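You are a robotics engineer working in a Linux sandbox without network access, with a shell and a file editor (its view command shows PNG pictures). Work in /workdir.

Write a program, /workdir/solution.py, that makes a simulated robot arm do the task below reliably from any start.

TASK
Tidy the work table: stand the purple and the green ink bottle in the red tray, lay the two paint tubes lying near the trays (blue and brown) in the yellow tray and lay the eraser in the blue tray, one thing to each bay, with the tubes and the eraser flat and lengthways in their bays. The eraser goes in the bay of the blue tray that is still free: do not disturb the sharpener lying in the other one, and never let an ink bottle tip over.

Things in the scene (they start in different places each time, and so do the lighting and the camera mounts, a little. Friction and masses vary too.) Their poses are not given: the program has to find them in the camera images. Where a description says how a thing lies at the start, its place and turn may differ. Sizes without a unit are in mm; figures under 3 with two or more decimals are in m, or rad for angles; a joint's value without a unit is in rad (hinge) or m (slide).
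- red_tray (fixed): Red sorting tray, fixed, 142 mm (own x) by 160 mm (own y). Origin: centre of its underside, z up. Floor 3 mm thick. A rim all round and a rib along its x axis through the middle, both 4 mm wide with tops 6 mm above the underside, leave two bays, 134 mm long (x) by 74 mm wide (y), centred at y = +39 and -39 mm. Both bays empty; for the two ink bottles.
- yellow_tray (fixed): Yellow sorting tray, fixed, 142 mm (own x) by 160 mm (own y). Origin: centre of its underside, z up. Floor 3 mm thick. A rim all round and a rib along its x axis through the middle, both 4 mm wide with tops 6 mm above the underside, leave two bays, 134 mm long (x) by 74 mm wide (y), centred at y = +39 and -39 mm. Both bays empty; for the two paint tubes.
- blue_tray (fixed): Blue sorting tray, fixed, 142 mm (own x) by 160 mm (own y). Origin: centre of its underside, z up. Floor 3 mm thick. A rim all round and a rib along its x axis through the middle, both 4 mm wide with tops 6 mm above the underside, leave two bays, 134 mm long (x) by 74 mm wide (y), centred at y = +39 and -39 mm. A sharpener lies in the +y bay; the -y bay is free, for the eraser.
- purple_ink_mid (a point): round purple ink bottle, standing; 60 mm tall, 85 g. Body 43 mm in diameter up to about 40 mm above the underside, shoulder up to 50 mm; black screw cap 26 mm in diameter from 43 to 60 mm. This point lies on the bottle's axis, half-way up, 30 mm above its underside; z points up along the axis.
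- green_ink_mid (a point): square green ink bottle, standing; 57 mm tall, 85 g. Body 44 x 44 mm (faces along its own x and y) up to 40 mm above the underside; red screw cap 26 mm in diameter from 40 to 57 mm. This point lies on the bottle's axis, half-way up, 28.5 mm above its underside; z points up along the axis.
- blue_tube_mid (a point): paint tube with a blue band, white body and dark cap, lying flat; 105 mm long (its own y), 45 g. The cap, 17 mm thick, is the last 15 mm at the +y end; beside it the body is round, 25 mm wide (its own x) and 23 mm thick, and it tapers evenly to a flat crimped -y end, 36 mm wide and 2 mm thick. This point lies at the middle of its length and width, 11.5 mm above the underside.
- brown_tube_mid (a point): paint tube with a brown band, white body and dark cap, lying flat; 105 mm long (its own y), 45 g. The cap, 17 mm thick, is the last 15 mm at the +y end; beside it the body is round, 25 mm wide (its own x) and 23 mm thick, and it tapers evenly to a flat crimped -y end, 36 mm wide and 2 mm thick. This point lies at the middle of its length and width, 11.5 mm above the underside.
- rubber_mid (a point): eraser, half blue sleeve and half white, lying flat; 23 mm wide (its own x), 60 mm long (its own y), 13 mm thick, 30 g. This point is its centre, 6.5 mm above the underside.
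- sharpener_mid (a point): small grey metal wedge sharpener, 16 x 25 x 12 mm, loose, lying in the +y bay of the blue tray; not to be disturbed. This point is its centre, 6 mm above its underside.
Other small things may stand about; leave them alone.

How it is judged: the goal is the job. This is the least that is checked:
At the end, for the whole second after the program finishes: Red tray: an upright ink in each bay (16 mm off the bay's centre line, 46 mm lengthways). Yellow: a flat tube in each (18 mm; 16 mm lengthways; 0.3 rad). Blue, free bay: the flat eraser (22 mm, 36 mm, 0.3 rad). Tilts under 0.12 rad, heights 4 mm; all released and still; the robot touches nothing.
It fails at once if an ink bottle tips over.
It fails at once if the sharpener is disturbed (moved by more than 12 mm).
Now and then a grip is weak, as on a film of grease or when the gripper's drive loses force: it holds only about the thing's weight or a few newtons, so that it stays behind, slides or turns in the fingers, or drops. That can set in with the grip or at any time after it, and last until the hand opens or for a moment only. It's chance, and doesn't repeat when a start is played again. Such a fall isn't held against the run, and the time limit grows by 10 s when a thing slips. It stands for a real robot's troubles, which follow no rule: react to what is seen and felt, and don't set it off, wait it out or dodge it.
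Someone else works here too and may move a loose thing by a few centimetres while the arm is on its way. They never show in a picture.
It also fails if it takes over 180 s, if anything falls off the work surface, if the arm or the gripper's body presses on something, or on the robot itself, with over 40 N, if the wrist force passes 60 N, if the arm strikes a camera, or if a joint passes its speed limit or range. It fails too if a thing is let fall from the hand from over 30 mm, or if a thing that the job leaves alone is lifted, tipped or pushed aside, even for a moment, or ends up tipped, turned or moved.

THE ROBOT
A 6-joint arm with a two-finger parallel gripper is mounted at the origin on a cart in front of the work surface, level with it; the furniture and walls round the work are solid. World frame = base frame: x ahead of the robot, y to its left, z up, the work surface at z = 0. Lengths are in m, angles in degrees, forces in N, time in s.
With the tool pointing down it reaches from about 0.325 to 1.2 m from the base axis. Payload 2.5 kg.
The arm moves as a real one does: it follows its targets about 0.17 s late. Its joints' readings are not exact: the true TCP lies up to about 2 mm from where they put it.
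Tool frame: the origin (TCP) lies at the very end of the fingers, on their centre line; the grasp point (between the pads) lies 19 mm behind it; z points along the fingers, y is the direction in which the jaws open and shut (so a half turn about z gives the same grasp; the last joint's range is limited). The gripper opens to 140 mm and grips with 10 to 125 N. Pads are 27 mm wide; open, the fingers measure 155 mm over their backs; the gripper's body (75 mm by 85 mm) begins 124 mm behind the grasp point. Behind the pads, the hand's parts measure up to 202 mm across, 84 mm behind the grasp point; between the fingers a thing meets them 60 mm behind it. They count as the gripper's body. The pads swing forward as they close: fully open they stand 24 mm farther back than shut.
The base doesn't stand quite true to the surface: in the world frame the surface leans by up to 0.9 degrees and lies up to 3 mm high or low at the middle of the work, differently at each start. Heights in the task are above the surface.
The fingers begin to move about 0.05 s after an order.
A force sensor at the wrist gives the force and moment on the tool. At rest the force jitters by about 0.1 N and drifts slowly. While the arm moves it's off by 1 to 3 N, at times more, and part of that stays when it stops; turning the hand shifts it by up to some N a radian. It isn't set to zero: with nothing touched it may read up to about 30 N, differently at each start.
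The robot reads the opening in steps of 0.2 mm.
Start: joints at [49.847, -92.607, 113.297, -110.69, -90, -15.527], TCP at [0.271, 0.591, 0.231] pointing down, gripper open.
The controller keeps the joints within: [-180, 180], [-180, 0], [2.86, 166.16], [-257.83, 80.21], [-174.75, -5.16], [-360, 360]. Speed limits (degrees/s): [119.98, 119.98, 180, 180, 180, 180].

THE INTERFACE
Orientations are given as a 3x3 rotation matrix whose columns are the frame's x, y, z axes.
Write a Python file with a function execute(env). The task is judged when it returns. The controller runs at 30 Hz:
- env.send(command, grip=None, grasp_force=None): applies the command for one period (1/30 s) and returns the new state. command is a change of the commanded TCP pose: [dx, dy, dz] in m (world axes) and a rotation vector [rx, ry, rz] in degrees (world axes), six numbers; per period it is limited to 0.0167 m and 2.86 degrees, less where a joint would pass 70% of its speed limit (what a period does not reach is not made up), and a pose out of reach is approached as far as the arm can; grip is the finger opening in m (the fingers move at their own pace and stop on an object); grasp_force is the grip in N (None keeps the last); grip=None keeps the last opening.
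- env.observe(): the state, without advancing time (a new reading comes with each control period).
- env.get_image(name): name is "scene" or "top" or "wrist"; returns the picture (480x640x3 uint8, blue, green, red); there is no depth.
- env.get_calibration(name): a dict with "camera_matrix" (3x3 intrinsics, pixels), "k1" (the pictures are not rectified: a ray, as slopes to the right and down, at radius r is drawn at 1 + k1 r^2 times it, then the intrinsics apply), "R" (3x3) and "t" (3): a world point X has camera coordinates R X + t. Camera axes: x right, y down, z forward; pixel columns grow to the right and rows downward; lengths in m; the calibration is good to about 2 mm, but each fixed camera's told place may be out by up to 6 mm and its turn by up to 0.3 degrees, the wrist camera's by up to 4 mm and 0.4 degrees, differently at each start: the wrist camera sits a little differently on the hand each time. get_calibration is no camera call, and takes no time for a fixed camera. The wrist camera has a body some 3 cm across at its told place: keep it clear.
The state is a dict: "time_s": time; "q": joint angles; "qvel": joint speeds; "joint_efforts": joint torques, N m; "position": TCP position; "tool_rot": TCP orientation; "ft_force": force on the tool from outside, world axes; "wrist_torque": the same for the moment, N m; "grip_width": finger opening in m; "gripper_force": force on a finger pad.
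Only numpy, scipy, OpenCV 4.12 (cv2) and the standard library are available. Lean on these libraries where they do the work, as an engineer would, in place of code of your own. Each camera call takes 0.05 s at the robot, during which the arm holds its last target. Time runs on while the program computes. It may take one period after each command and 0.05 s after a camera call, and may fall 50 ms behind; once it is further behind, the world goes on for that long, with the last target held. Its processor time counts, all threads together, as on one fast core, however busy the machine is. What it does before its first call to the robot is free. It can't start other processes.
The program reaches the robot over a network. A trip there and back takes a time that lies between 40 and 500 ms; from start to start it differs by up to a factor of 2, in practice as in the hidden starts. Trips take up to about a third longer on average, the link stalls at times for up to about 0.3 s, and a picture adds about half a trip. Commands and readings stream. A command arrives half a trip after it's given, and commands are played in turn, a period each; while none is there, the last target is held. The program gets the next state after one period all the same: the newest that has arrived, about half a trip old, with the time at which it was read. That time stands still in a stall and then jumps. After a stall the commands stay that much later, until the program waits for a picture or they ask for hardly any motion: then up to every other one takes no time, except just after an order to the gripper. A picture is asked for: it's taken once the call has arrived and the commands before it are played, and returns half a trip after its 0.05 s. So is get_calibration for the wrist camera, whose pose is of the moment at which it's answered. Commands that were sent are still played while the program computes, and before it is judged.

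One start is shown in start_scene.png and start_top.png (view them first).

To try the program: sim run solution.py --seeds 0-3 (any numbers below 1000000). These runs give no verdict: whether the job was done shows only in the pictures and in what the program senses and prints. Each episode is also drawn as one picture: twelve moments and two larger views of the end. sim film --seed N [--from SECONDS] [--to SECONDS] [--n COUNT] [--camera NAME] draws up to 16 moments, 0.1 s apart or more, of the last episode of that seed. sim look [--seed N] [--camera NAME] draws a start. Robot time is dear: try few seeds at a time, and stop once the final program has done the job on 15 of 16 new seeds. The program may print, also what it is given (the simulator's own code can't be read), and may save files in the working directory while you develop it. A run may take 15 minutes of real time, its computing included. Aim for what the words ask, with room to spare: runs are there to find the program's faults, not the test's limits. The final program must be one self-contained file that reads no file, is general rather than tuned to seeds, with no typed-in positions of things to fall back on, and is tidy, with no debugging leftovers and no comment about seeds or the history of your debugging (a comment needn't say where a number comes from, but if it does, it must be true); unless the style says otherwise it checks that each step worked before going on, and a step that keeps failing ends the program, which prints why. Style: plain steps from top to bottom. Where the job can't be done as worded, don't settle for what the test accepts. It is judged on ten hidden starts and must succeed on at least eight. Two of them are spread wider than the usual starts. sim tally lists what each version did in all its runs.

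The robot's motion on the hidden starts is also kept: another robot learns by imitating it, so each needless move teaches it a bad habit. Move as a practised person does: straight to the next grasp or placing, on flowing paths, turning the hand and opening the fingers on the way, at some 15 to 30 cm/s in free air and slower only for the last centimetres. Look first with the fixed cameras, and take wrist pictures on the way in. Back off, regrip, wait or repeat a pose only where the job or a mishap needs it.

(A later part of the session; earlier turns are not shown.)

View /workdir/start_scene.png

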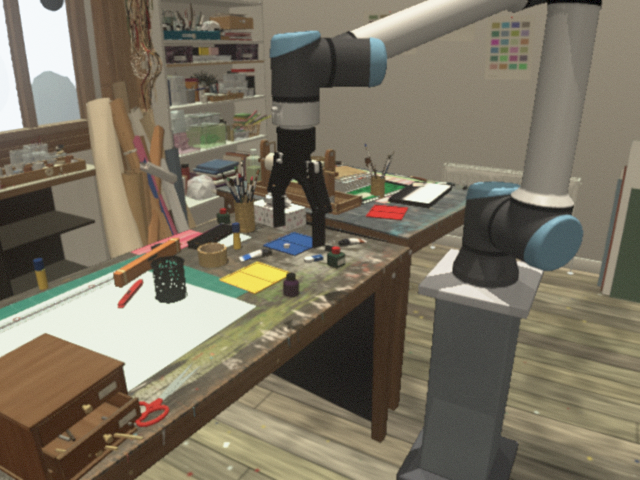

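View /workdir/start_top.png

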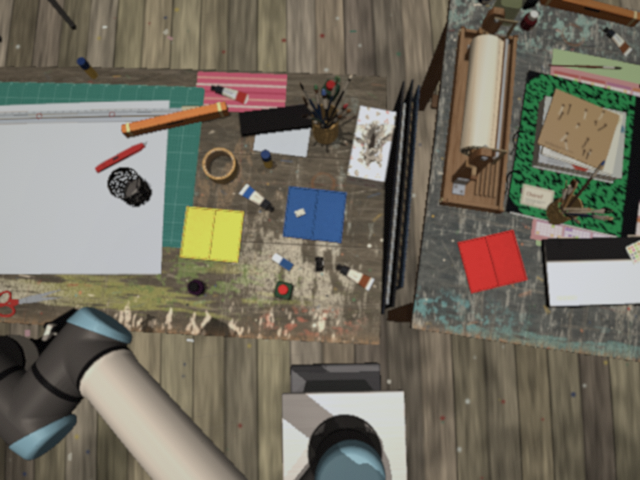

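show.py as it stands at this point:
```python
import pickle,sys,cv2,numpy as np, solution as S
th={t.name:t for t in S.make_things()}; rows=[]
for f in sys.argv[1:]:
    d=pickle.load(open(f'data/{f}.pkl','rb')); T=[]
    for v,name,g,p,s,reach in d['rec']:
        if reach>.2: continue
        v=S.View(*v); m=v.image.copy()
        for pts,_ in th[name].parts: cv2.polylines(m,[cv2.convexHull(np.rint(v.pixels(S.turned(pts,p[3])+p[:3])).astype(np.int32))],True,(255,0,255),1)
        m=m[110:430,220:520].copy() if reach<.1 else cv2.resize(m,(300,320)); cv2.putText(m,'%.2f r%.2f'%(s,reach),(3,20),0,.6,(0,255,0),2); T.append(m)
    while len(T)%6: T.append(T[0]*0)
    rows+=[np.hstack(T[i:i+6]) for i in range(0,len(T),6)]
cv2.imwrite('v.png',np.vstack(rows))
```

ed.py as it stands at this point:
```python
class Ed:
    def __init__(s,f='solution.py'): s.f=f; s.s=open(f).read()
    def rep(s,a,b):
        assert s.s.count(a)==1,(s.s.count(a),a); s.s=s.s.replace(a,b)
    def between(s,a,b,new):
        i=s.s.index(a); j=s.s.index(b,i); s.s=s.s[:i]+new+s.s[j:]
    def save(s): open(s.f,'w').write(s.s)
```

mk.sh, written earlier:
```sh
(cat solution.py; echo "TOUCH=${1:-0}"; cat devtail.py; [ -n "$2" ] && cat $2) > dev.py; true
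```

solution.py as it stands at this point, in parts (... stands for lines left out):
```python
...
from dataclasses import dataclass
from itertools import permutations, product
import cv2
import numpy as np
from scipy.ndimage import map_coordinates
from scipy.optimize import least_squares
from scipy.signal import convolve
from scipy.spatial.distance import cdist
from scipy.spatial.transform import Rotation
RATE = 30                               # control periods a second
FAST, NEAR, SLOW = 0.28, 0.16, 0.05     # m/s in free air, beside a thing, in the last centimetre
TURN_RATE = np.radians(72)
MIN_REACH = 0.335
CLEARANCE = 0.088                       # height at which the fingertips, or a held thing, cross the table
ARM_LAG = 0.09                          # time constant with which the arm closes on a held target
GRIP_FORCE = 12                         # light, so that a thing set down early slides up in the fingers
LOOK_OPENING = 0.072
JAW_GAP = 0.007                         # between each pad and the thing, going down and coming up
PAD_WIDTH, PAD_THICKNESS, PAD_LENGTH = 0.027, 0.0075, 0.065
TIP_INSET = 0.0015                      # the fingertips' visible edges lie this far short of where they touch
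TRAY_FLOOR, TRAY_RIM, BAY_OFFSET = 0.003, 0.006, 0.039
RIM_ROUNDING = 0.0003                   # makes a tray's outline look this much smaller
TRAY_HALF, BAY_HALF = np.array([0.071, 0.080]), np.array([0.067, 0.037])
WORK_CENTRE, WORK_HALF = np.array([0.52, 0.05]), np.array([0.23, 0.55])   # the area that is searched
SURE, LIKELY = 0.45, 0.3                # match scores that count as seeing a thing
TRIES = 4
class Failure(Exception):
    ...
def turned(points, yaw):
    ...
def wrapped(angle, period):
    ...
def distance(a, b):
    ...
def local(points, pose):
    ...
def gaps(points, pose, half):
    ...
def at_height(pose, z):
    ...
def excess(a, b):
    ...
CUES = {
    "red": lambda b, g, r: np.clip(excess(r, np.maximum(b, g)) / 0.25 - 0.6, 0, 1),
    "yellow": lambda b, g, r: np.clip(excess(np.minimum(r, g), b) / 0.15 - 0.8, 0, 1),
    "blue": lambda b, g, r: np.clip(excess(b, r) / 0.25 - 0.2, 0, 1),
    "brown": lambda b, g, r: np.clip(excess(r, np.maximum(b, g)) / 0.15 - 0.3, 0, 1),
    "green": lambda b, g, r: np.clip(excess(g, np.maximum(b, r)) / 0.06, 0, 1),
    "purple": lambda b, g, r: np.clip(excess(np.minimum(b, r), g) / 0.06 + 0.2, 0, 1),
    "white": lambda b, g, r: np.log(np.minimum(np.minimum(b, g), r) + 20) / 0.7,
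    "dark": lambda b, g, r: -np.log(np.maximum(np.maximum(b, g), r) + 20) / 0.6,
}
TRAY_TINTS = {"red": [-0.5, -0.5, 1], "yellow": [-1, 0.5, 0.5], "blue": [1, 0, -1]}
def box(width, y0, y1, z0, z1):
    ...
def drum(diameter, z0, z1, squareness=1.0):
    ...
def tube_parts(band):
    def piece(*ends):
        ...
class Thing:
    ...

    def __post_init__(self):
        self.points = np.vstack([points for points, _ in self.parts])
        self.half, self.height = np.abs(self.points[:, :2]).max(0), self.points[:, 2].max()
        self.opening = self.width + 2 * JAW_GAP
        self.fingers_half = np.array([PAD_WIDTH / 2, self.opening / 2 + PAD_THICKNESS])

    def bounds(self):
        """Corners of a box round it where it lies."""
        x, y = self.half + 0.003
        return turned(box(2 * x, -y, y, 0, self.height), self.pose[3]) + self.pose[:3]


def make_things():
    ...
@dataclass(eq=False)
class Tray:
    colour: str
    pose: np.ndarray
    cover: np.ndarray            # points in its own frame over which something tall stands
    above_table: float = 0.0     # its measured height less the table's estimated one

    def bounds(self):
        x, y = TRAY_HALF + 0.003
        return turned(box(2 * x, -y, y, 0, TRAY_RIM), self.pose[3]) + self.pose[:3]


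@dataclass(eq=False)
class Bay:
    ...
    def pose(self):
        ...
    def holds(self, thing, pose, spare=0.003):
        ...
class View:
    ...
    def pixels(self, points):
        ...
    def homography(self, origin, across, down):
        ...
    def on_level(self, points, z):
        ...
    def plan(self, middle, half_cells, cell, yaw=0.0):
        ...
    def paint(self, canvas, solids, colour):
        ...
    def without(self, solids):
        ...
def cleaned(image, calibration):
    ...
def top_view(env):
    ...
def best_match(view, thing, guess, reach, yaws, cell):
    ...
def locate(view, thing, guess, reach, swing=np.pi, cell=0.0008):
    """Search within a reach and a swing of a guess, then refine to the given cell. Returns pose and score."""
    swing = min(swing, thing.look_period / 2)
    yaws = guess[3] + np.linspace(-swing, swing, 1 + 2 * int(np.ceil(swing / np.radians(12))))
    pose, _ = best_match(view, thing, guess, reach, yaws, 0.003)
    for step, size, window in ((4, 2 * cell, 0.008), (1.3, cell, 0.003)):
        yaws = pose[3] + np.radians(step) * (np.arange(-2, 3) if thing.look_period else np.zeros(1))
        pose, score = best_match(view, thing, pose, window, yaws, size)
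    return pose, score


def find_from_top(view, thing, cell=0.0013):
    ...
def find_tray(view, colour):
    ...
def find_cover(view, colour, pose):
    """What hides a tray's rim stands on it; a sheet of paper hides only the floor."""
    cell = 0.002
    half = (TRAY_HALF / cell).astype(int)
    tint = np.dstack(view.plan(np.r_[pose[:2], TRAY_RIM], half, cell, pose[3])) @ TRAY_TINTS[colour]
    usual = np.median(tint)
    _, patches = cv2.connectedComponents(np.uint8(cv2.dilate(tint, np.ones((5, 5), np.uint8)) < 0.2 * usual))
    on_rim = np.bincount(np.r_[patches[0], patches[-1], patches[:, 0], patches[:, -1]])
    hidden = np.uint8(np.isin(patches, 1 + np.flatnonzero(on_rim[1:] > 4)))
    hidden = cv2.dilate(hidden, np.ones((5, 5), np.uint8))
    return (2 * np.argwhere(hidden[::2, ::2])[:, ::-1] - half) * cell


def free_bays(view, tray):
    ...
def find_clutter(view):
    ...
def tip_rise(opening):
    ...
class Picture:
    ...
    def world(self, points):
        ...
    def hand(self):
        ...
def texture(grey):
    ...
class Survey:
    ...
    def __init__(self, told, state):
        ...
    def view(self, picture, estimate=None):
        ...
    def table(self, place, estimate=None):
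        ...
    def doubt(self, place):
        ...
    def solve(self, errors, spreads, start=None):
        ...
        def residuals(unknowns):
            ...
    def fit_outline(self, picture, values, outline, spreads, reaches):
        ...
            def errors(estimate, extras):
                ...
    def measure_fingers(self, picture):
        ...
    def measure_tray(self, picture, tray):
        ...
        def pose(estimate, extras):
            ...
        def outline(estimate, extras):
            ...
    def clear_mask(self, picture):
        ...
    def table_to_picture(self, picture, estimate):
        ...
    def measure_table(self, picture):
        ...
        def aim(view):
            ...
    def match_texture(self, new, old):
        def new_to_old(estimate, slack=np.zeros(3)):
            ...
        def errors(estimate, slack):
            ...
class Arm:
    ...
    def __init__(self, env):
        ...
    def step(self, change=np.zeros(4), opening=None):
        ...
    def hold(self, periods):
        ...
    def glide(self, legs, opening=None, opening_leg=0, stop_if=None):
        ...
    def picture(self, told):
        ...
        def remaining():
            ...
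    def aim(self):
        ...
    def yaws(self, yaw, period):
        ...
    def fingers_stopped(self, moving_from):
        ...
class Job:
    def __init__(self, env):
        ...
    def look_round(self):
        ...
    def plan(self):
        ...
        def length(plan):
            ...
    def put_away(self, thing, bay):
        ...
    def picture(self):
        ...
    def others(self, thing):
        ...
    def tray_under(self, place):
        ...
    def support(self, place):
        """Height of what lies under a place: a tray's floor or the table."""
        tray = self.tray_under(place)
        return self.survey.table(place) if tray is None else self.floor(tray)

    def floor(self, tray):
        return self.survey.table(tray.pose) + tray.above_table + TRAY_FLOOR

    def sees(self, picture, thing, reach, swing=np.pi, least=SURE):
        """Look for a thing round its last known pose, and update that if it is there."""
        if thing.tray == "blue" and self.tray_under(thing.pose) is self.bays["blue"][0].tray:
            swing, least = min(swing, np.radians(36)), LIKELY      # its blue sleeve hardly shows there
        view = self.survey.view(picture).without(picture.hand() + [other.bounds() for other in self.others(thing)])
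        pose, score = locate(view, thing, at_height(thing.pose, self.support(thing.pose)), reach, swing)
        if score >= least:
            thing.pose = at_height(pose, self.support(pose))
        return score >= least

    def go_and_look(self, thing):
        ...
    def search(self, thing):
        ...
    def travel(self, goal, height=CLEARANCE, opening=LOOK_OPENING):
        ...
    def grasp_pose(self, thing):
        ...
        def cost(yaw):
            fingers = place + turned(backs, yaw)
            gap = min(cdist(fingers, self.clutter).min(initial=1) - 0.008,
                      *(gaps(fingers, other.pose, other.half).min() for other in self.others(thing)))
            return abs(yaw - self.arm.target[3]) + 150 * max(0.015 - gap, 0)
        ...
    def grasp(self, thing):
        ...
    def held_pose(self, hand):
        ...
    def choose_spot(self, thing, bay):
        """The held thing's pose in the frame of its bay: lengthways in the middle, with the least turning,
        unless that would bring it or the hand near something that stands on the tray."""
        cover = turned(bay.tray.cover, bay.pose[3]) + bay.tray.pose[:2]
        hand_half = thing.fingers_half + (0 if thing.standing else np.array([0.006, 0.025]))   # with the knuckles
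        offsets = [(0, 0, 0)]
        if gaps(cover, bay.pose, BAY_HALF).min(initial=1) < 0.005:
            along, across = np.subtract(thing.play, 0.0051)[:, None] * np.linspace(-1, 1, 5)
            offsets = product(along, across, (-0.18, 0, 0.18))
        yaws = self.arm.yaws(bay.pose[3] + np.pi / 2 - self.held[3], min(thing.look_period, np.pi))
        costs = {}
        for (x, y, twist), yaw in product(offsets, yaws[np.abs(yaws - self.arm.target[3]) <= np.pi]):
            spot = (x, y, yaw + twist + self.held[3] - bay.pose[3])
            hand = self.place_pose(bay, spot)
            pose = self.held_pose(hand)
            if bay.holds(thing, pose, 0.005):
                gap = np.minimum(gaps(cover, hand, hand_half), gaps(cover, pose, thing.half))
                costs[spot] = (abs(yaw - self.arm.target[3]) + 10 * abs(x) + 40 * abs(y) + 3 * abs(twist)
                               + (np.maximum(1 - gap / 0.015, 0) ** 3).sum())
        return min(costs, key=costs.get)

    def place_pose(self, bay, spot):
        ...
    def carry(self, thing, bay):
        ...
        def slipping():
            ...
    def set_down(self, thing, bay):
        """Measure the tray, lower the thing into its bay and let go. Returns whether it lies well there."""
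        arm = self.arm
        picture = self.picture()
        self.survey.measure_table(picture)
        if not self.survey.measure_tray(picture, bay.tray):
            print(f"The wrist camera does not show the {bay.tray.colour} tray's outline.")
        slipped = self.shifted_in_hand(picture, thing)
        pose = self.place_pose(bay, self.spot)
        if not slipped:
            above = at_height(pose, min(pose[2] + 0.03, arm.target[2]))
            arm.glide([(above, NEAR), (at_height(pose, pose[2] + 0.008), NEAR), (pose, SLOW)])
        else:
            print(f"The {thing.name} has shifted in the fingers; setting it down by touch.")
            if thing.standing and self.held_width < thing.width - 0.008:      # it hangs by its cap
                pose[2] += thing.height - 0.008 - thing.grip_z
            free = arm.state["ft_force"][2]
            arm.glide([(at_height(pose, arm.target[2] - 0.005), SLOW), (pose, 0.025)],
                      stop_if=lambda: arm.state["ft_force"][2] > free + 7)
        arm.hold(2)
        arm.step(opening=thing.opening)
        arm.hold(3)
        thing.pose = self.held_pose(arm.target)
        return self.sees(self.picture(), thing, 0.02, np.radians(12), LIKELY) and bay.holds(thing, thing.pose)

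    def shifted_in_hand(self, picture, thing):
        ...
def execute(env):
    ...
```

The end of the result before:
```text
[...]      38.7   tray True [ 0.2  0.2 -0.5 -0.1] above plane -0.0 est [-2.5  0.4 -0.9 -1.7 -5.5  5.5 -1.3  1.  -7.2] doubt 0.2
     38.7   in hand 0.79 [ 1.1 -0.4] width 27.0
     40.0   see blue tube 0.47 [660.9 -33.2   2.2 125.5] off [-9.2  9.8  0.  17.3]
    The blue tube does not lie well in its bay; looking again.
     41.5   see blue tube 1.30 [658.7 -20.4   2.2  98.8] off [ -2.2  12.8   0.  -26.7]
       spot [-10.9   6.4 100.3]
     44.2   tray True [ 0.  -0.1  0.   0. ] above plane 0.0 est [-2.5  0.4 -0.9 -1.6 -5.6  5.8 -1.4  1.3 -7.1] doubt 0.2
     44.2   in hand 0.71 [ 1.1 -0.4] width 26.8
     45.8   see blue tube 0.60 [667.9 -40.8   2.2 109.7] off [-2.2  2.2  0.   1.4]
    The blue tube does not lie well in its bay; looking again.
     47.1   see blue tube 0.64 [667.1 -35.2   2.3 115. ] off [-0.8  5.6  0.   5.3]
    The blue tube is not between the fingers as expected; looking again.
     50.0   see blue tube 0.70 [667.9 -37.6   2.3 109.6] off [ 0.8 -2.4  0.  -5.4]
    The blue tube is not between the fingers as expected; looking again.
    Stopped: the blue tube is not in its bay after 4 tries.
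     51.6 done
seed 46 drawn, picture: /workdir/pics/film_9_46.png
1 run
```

```bash
cd /workdir; python3 show.py r59567; sim film --seed 46 --from 38.6 --to 46 --n 12 --camera wrist
```

View /workdir/v.png

View /workdir/pics/film_9_46.png

```text
picture: /workdir/pics/part_2_46.png
```

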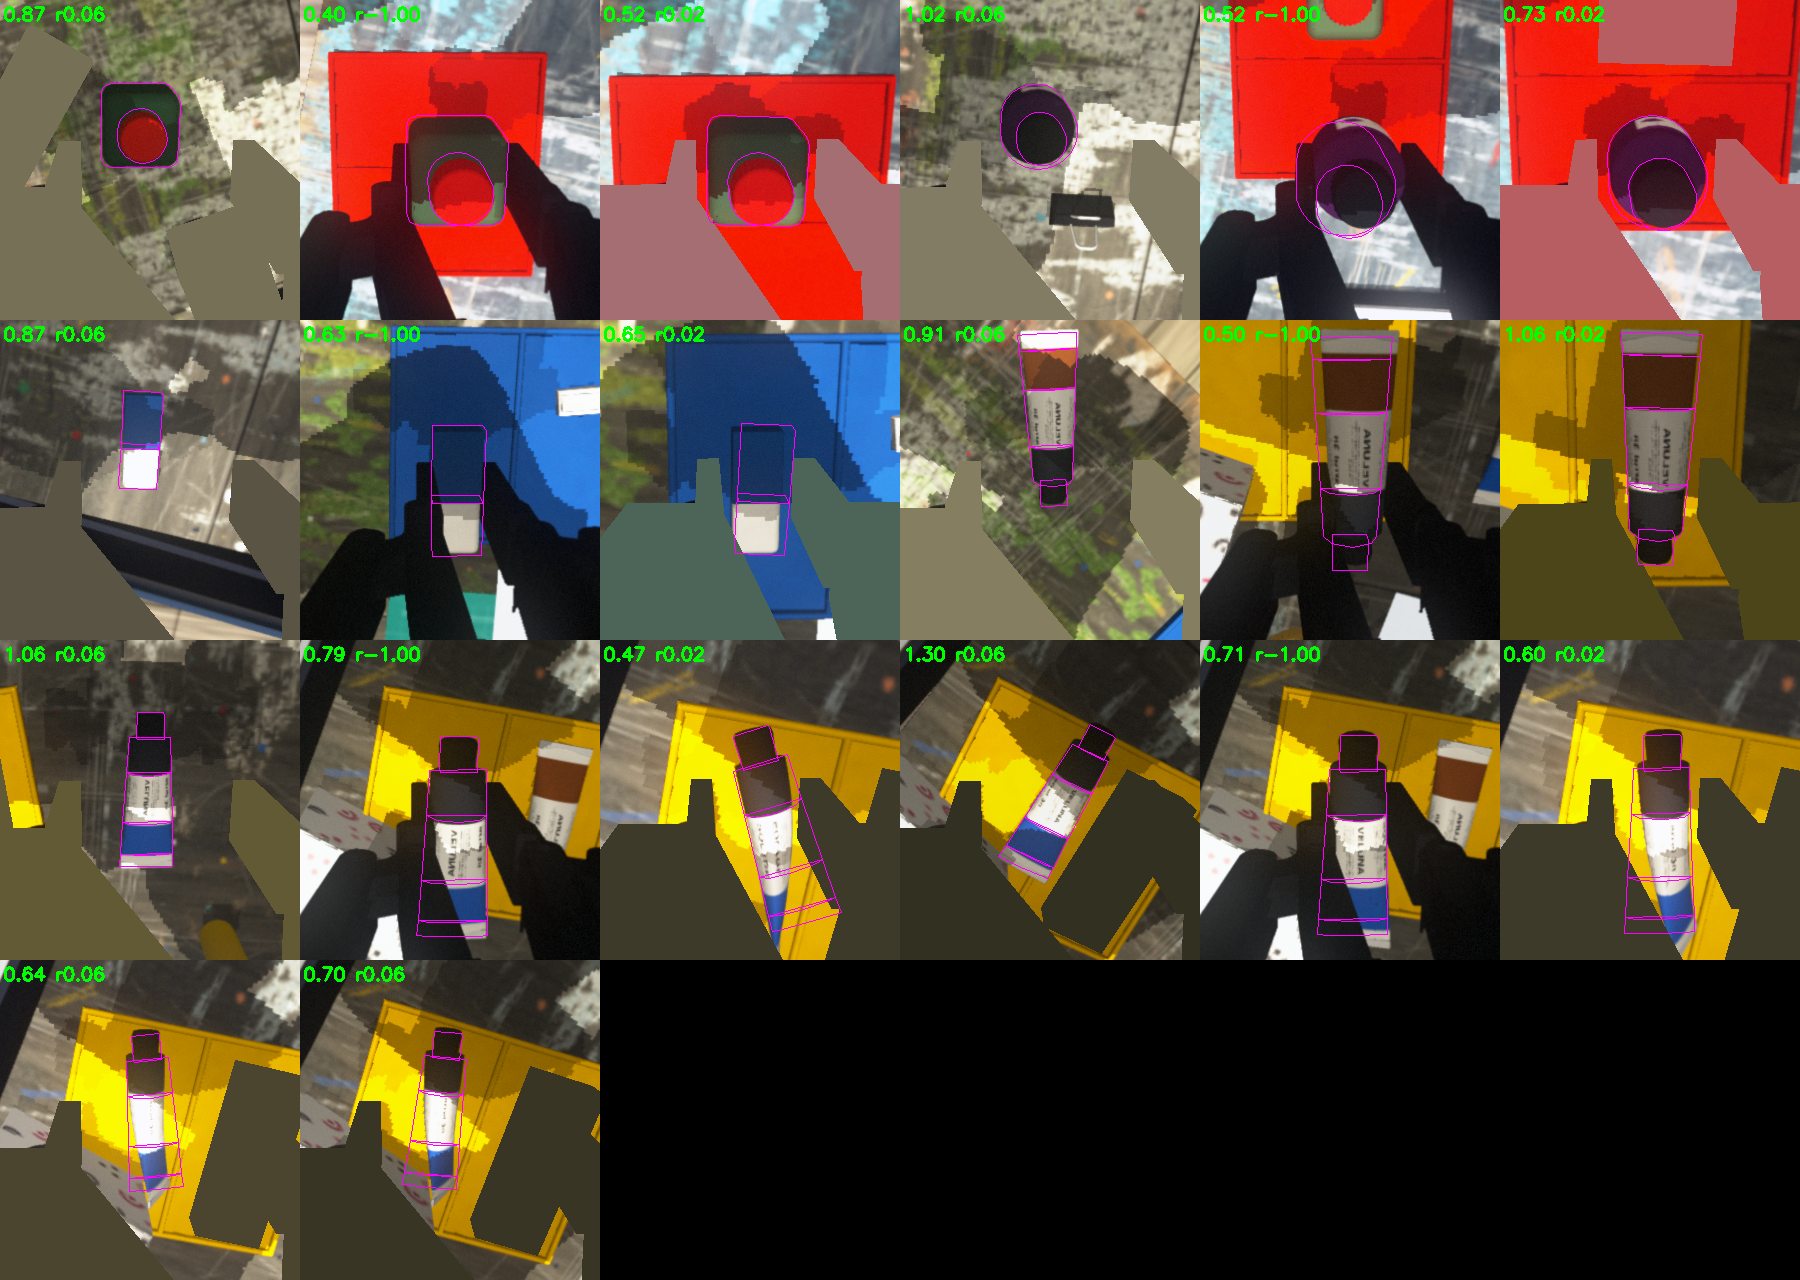

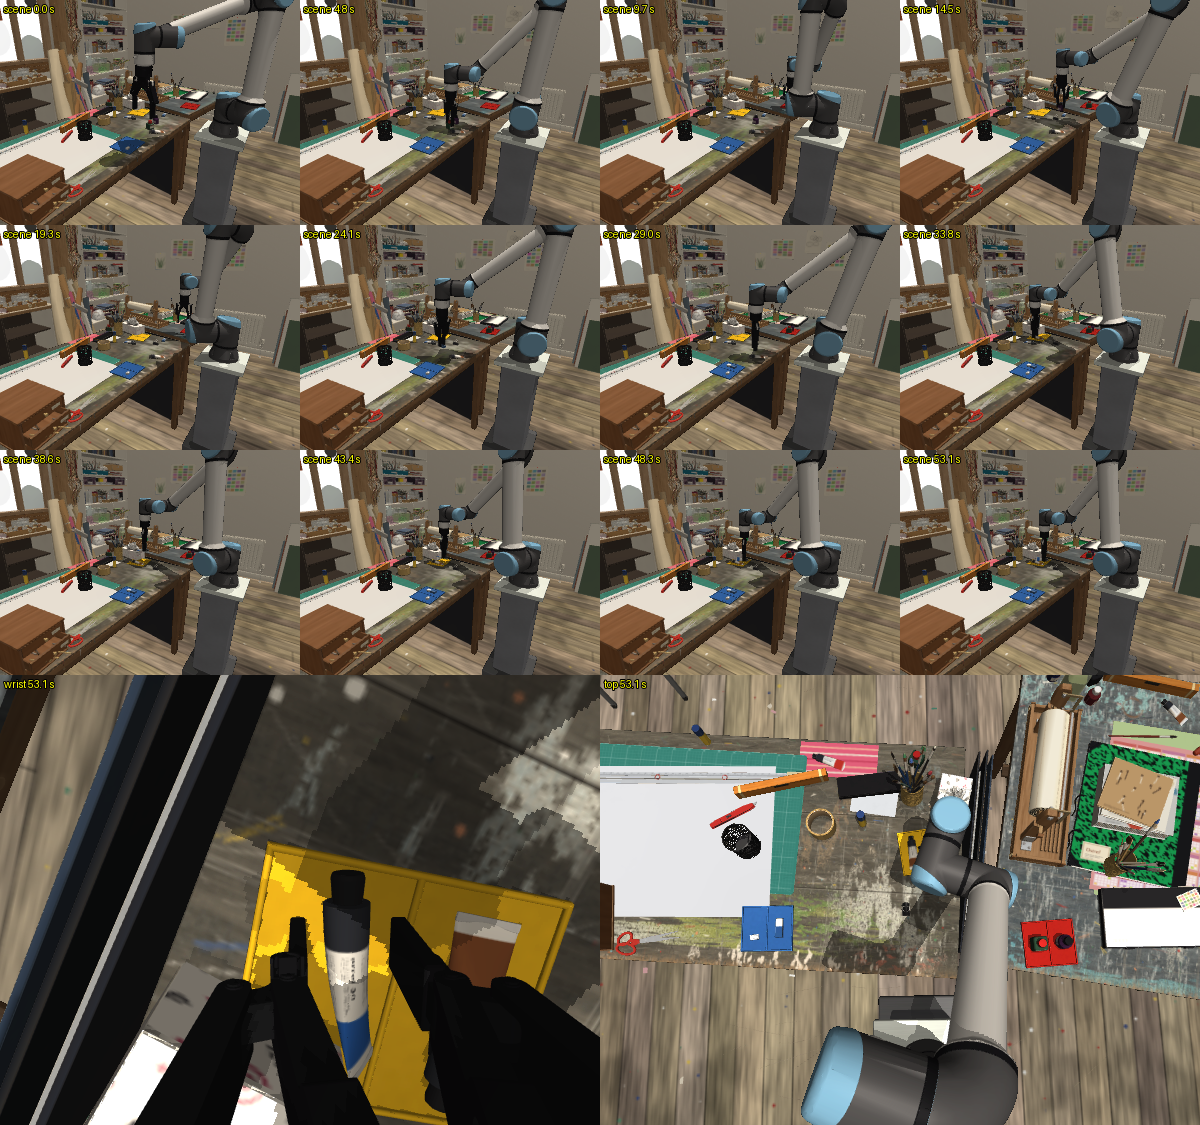

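```bash
cd /workdir; python3 - <<'E'
import pickle,cv2,numpy as np, solution as S
d=pickle.load(open('data/r59567.pkl','rb'))
top=[S.View(*r[0]) for r in d['rec'] if r[1]=='red tray'][0]
tr=S.find_tray(top,'yellow'); print(tr.pose)
def pl(v,pose,z):
    m=np.dstack(v.plan(np.r_[pose[:2],z],np.array([300,300]),.0004,pose[3])).astype(np.uint8).copy()
    for k in range(-100,101,20):
        c=int(300+k/.4); cv2.line(m,(c,0),(c,600),(0,200,0) if k else (255,0,0),1); cv2.line(m,(0,c),(600,c),(0,200,0) if k else (255,0,0),1)
    return m
a=pl(top,tr.pose,.006)
for p in tr.cover: cv2.circle(a,tuple((300+p/.0004).astype(int).tolist()),2,(255,0,255),-1)
pose=tr.pose+[-.0016,.0028,0,-.01]
V=[S.View(*r[0]) for r in d['rec'] if r[5]==-1]
print([v.centre for v in V[3:]])
cv2.imwrite('v.png',np.vstack([np.hstack([a,pl(V[3],pose,.003),pl(V[4],pose,.003)]),np.hstack([pl(top,tr.pose,.075),pl(V[3],pose,.075),pl(V[4],pose,.075)])]))
E
```

View /workdir/v.png

```text
[ 0.678      -0.012       0.          0.14922565]
[array([ 0.61650219, -0.00610311,  0.31429394]), array([ 0.5867836 , -0.09576245,  0.31423498]), array([ 0.58666164, -0.09549918,  0.31543579])]
```

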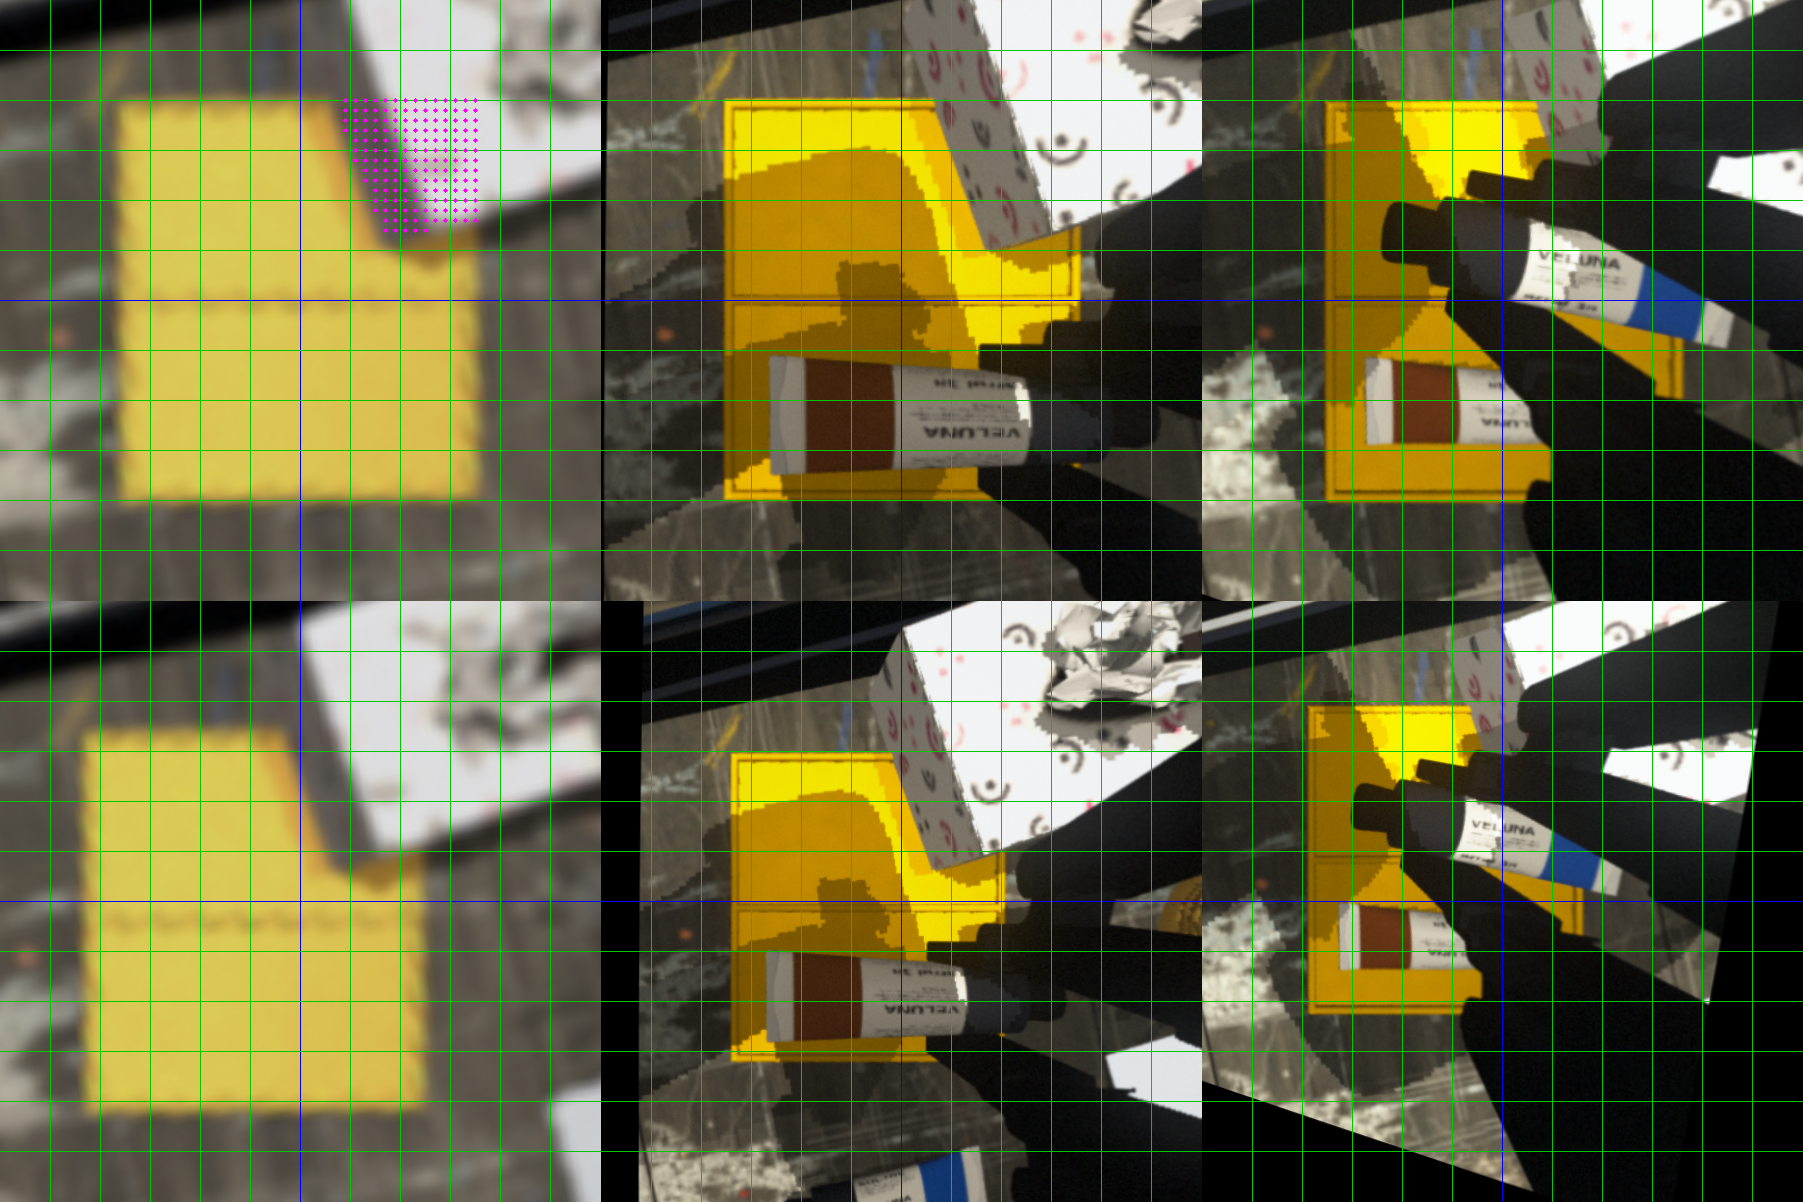

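```bash
cd /workdir; python3 - <<'E'
from ed import Ed
e=Ed()
e.rep("""        hand_half = thing.fingers_half + (0 if thing.standing else np.array([0.006, 0.025]))   # with the knuckles
""","")
e.rep("gap = np.minimum(gaps(cover, hand, hand_half), gaps(cover, pose, thing.half))","gap = np.minimum(gaps(cover, hand, thing.fingers_half), thing.gaps(cover, pose))")
e.rep('''    def bounds(self):
        """Corners of a box round it''','''    def gaps(self, points, pose):
        """Distances from points to the ground it covers at a pose."""
        points = local(points, pose)
        return np.min([np.linalg.norm(points - np.clip(points, part[:, :2].min(0), part[:, :2].max(0)), axis=-1)
                       for part, _ in self.parts], axis=0)

    def bounds(self):
        """Corners of a box round it''')
e.rep("*(gaps(fingers, other.pose, other.half).min() for","*(other.gaps(fingers, other.pose).min() for")
e.rep("hidden = cv2.dilate(hidden, np.ones((5, 5), np.uint8))","hidden = cv2.dilate(hidden, np.ones((7, 7), np.uint8))")
e.between("""        if thing.tray == "blue" and""","        view = self.survey.view(picture).without","""        tray = self.tray_under(thing.pose)
        least = SURE if tray is None else LIKELY          # a tray's colour glares, but it has no clutter
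        if tray and tray.colour == thing.tray == "blue":
            swing = min(swing, np.radians(36))            # the eraser's blue sleeve hardly shows there
""")
e.rep("swing=np.pi, least=SURE):","swing=np.pi):")
e.rep("np.radians(12), LIKELY)","np.radians(12))")
e.save()
E
sh mk.sh 0; sim run dev.py --seeds 100-103
```

```text
seed 100: ran (45.32 s, 0.88 s of it while the program computed)
  peaks (forces smoothed over 0.04 s; joint_speed as a share of its limit): {'wrist_N': 15.17, 'joint_speed': 0.41}
  printed:
    /workdir/data/r90069.pkl
      3.7   see green ink 0.80 [432.6 212.8   0.  -29.9] off [3.  9.8 0.  1.3]
      7.4   tray True [ 5.  11.7 -2.2 -0.4] above plane -0.7 est [  2.4   0.5  -1.    2.1  -3.2  -0.9  -1.3 -10.8  -0.3] doubt 0.4
      7.4   in hand 0.54 [-1.2 -0.3] width 43.5
      8.9   see green ink 0.68 [515.5 420.5   0.8 -10.4] off [-0.8 -2.2  0.   2.6]
    The green ink is in the red tray.
     11.3   see purple ink 0.81 [617.3 127.9  -2.7   0. ] off [3.  7.6 0.  0. ]
     15.5   tray True [ 0.2 -0.8 -0.7  0.1] above plane -1.3 est [ 2.5  0.6 -1.   2.1 -3.3 -0.  -1.7 -9.4  0.5] doubt 0.3
     15.5   in hand 0.67 [-0.3  1.2] width 40.8
     16.9   see purple ink 1.03 [534.7 497.4   0.1   0.1] off [ 0.8 -0.6  0.   0. ]
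    The purple ink is in the red tray.
     19.3   see brown tube 0.94 [396.2 279.5  -0.3 142.7] off [2.2 9.2 0.  0. ]
     24.3   tray True [ 3.7  7.8 -0.6  0.5] above plane 0.7 est [ 2.5  0.6 -1.   1.9 -3.4  0.2 -1.5 -9.6  0.3] doubt 0.5
     24.3   in hand 0.70 [-0.9  1.4] width 26.8
     25.8   see brown tube 1.33 [ 471.7 -325.1    2.4  101.7] off [0. 0. 0. 0.]
    The brown tube is in the yellow tray.
     29.0   see eraser 0.69 [522.2 174.8  -1.4  44. ] off [ 2.2 10.4  0.  -2.6]
     32.8   tray True [ 3.3  7.7 -2.1 -1. ] above plane 0.2 est [ 2.3  0.4 -1.1  1.  -2.3  0.2 -1.4 -8.5  0.9] doubt 0.2
     32.8   in hand 0.96 [ 0.1 -1.2] width 21.8
     34.2   see eraser 0.60 [613.6 -69.5   0.9  85.1] off [-1.4 -1.4  0.   1.4]
    The eraser is in the blue tray.
     36.9   see blue tube 0.82 [421.   15.9  -0.8  -2.6] off [3.  9.6 0.  0. ]
     41.4   tray True [-0.4 -0.2  0.5 -0. ] above plane 1.2 est [ 2.2  0.2 -1.2  0.6 -1.3  0.2 -1.2 -7.8  1. ] doubt 0.3
     41.4   in hand 0.64 [1.4 0.9] width 26.8
     43.0   see blue tube 1.30 [ 483.4 -402.4    2.9  -78.3] off [-3.8 -0.8  0.   0. ]
    The blue tube is in the yellow tray.
     43.8 done
seed 101: ran (39.28 s, 0.94 s of it while the program computed)
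  peaks (forces smoothed over 0.04 s; joint_speed as a share of its limit): {'wrist_N': 22.02, 'joint_speed': 0.5}
  printed:
    /workdir/data/r99052.pkl
      3.6   see purple ink 1.01 [448.4 159.2   0.    0. ] off [-3.  -1.4  0.   0. ]
      7.4   tray True [ 1.1  4.1 -5.  -1.3] above plane -0.3 est [ 1.   0.7 -0.5  3.3  0.9  7.1 -2.3  7.6 -6.7] doubt 0.8
      7.4   in hand 0.71 [-1.1 -0.5] width 41.4
      8.8   see purple ink 1.21 [564.9 402.8  -2.   -1.3] off [ 0.  -1.4  0.   0. ]
    The purple ink is in the red tray.
     10.5   see green ink 0.75 [520.  293.1  -3.9   7.2] off [ 0.   1.4  0.  -2.7]
     13.9   tray True [ 0.2 -0.9 -0.7 -0. ] above plane -1.4 est [ 1.1  0.7 -0.5  2.9  0.1  7.4 -3.1 11.  -4. ] doubt 0.3
     13.9   in hand 0.66 [-1.1  1.3] width 43.5
     15.3   see green ink 0.92 [560.7 479.8  -2.6   1.2] off [-0.8 -1.4  0.  -1.4]
    The green ink is in the red tray.
     17.7   see blue tube 1.10 [422.6 242.1  -4.9  81.4] off [ 1.6  1.4  0.  -1.3]
     21.3   tray True [-0.6  0.1 -1.3  0.1] above plane 0.8 est [ 1.   0.4 -0.5  1.5  1.1  7.8 -3.3 13.  -2.8] doubt 0.3
     21.3   in hand 0.99 [1.2 0.1] width 27.0
     22.7   see blue tube 1.27 [620.4 110.9   1.7  88.7] off [-0.6  0.8  0.   2.6]
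    The blue tube is in the yellow tray.
     24.6   see brown tube 1.02 [ 632.7  254.4   -2.4 -106.7] off [0.  0.8 0.  0. ]
     28.2   tray True [-0.2 -0.1 -0.1  0.2] above plane 0.7 est [ 0.9  0.4 -0.5  1.6  1.4  7.9 -3.3 13.2 -2.6] doubt 0.2
     28.2   in hand 0.69 [-1.3  1.1] width 26.8
     29.8   see brown tube 1.59 [615.6  32.7   1.6 -92.5] off [0.  0.6 0.  1.3]
    The brown tube is in the yellow tray.
     31.8   see eraser 0.99 [523.8 -91.   -2.6  74.6] off [0.8 0.  0.  0. ]
     35.6   tray True [-0.4  0.2 -1.2 -0. ] above plane 0.8 est [ 0.8  0.4 -0.5  1.6  1.7  7.8 -3.  13.6 -3. ] doubt 0.3
     35.6   in hand 0.76 [0. 0.] width 22.0
     37.0   see eraser 0.64 [ 501.  -414.6    1.8  105.9] off [ 0.8 -3.   0.  10.6]
    The eraser is in the blue tray.
     37.8 done
seed 102: ran (45.23 s, 0.72 s of it while the program computed)
  peaks (forces smoothed over 0.04 s; joint_speed as a share of its limit): {'wrist_N': 27.37, 'joint_speed': 0.45}; upsets: ['purple_ink was moved 26 mm at 2.6 s']
  printed:
    /workdir/data/r74629.pkl
      3.9   see purple ink 0.71 [527.7 255.8   0.    0. ] off [-32.2   2.2   0.    0. ]
      5.1   see purple ink 0.80 [528.5 254.4   0.3   0. ] off [ 0.8 -1.4  0.   0. ]
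      8.8   tray True [-7.4 -3.8 -2.6 -0.4] above plane 0.1 est [-1.3  1.2 -4.6  3.7 -5.3  3.6 -2.6 -2.3  8. ] doubt 0.4
      8.8   in hand 0.59 [ 1.  -2.2] width 41.0
     10.3   see purple ink 0.98 [624.5 109.2   0.4  -0.4] off [0.  0.2 0.  0. ]
    The purple ink is in the red tray.
     12.5   see green ink 0.73 [488.3 -78.2  -3.6  -8.6] off [-6.  -2.2  0.  -1.3]
     15.9   tray True [-0.1  0.3  0.3 -0.1] above plane 0.2 est [-1.4  1.3 -4.6  3.9 -5.1  3.8 -2.4 -1.7  7.5] doubt 0.3
     15.9   in hand 0.68 [-0.1  1.2] width 44.2
     17.5   see green ink 0.86 [615.8  31.7   0.8  -7.1] off [-0.8  0.   0.  -1.3]
    The green ink is in the red tray.
     20.1   see blue tube 1.19 [458.7 137.3  -1.5 -89.3] off [-6.  -4.4  0.   1.3]
     24.1   tray True [-3.5 -3.   1.3  0.7] above plane -0.5 est [-2.1  1.  -4.9  2.6 -0.9  4.2 -2.9  0.3 11.4] doubt 0.3
     24.1   in hand 0.86 [-0.  -1.2] width 26.8
     25.7   see blue tube 1.08 [461.9 425.2   4.3 -86.7] off [ 0.  -0.8  0.   1.3]
    The blue tube is in the yellow tray.
     27.9   see brown tube 1.11 [644.6 286.2  -0.3  41.3] off [-4.4 -3.8  0.  -5.3]
     31.8   tray True [ 0.2  0.1 -1.  -0.2] above plane -1.2 est [-2.2  1.  -4.9  2.4 -0.7  4.6 -3.2  0.5 11.4] doubt 0.2
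     31.8   in hand 0.78 [-1.1  3.6] width 26.8
     33.4   see brown tube 1.48 [459.7 503.3   3.3  91.8] off [ 0.2 -0.8  0.   0. ]
    The brown tube is in the yellow tray.
     35.4   see eraser 1.11 [480.  334.5   0.1  66.7] off [-6.6 -5.2  0.   1.3]
     41.3   tray True [-6.7 -5.5 -7.1 -0.3] above plane 1.5 est [-2.2  1.  -4.9  2.2 -0.5  4.8 -3.1  0.5 11.2] doubt 0.4
     41.3   in hand 1.11 [ 0.1 -1.2] width 21.8
     42.9   see eraser 0.56 [ 398.  -466.    -4.1   87.1] off [-1.4 -0.6  0.   1.4]
    The eraser is in the blue tray.
     43.7 done
seed 103: ran (44.61 s, 0.97 s of it while the program computed)
  peaks (forces smoothed over 0.04 s; joint_speed as a share of its limit): {'wrist_N': 14.1, 'joint_speed': 0.49}; upsets: ['purple_ink was moved 18 mm at 3.0 s']
  printed:
    /workdir/data/r82174.pkl
      3.7   see green ink 0.69 [484.8 262.5   0.  -38.9] off [ 0.8 -8.2  0.   0.7]
      7.3   tray True [ 0.2 -9.5 -2.4  0.4] above plane -0.2 est [ 0.9 -1.8 -1.6  1.1 -0.2  0.  -3.3  2.1  3.1] doubt 0.5
      7.3   in hand 0.53 [-2.2  1.6] width 43.7
      8.7   see green ink 0.46 [609.8 294.1   0.5 -81.1] off [-1.4  0.   0.  -1.4]
    The green ink is in the red tray.
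     10.7   see purple ink 0.85 [558.2  61.1  -3.1   0. ] off [ -3.8 -29.2   0.    0. ]
     11.8   see purple ink 0.89 [558.2  61.1  -3.3   0. ] off [0. 0. 0. 0.]
     15.8   tray True [ 0.  -0.1 -0.2  0. ] above plane -0.6 est [ 0.9 -2.  -1.6 -0.1  0.1  0.7 -3.6  5.5  3.8] doubt 0.3
     15.8   in hand 0.77 [-0.2 -1.2] width 41.0
     17.2   see purple ink 1.12 [596.6 370.    0.4   0. ] off [-0.6 -0.8  0.   0. ]
    The purple ink is in the red tray.
     19.4   see eraser 1.05 [ 407.8  388.1   -3.5 -106.7] off [ -1.6 -11.2   0.   -1.3]
       spot [-30.9  16.9 -90. ]
     23.9   tray True [ -0.  -13.5  -2.6  -0.3] above plane 0.1 est [ 0.7 -2.  -1.7 -0.6  1.6  1.7 -3.8  7.2  3.3] doubt 0.3
     23.9   in hand 0.54 [ 0.7 -3.7] width 22.0
     25.4   see eraser 0.64 [675.  -21.3   0.4 -92.5] off [ 0.  -3.2  0.  -9.4]
    The eraser is in the blue tray.
     28.0   see brown tube 0.92 [ 428.7  166.6   -3.8 -162.6] off [ 0. -9.  0.  0.]
     32.6   tray True [ -1.7 -15.2  -4.7   0.6] above plane 1.3 est [ 0.8 -1.8 -1.8  0.2  1.4  1.9 -3.5  6.3  3.7] doubt 0.4
     32.6   in hand 0.76 [0. 0.] width 27.0
     34.0   see brown tube 0.90 [ 388.2 -347.9   -1.8  -81.4] off [ 0.  -1.6  0.   4. ]
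    The brown tube is in the yellow tray.
     36.6   see blue tube 0.79 [445.  -28.5  -3.9 102.6] off [  0.  -11.2   0.    0. ]
     40.9   tray True [-0.  -0.2 -0.3 -0.1] above plane 0.3 est [ 1.  -1.9 -1.7 -0.1  0.4  2.  -3.2  5.5  3. ] doubt 0.3
     40.9   in hand 0.72 [-1.1  1.3] width 26.8
     42.3   see blue tube 1.31 [ 394.4 -424.3   -1.9   93.2] off [ 0.   0.   0.  -1.3]
    The blue tube is in the yellow tray.
     43.1 done
seed 100 drawn, picture: /workdir/pics/film_13_100.png
seed 101 drawn, picture: /workdir/pics/film_13_101.png
seed 102 drawn, picture: /workdir/pics/film_13_102.png
seed 103 drawn, picture: /workdir/pics/film_13_103.png
4 run
```

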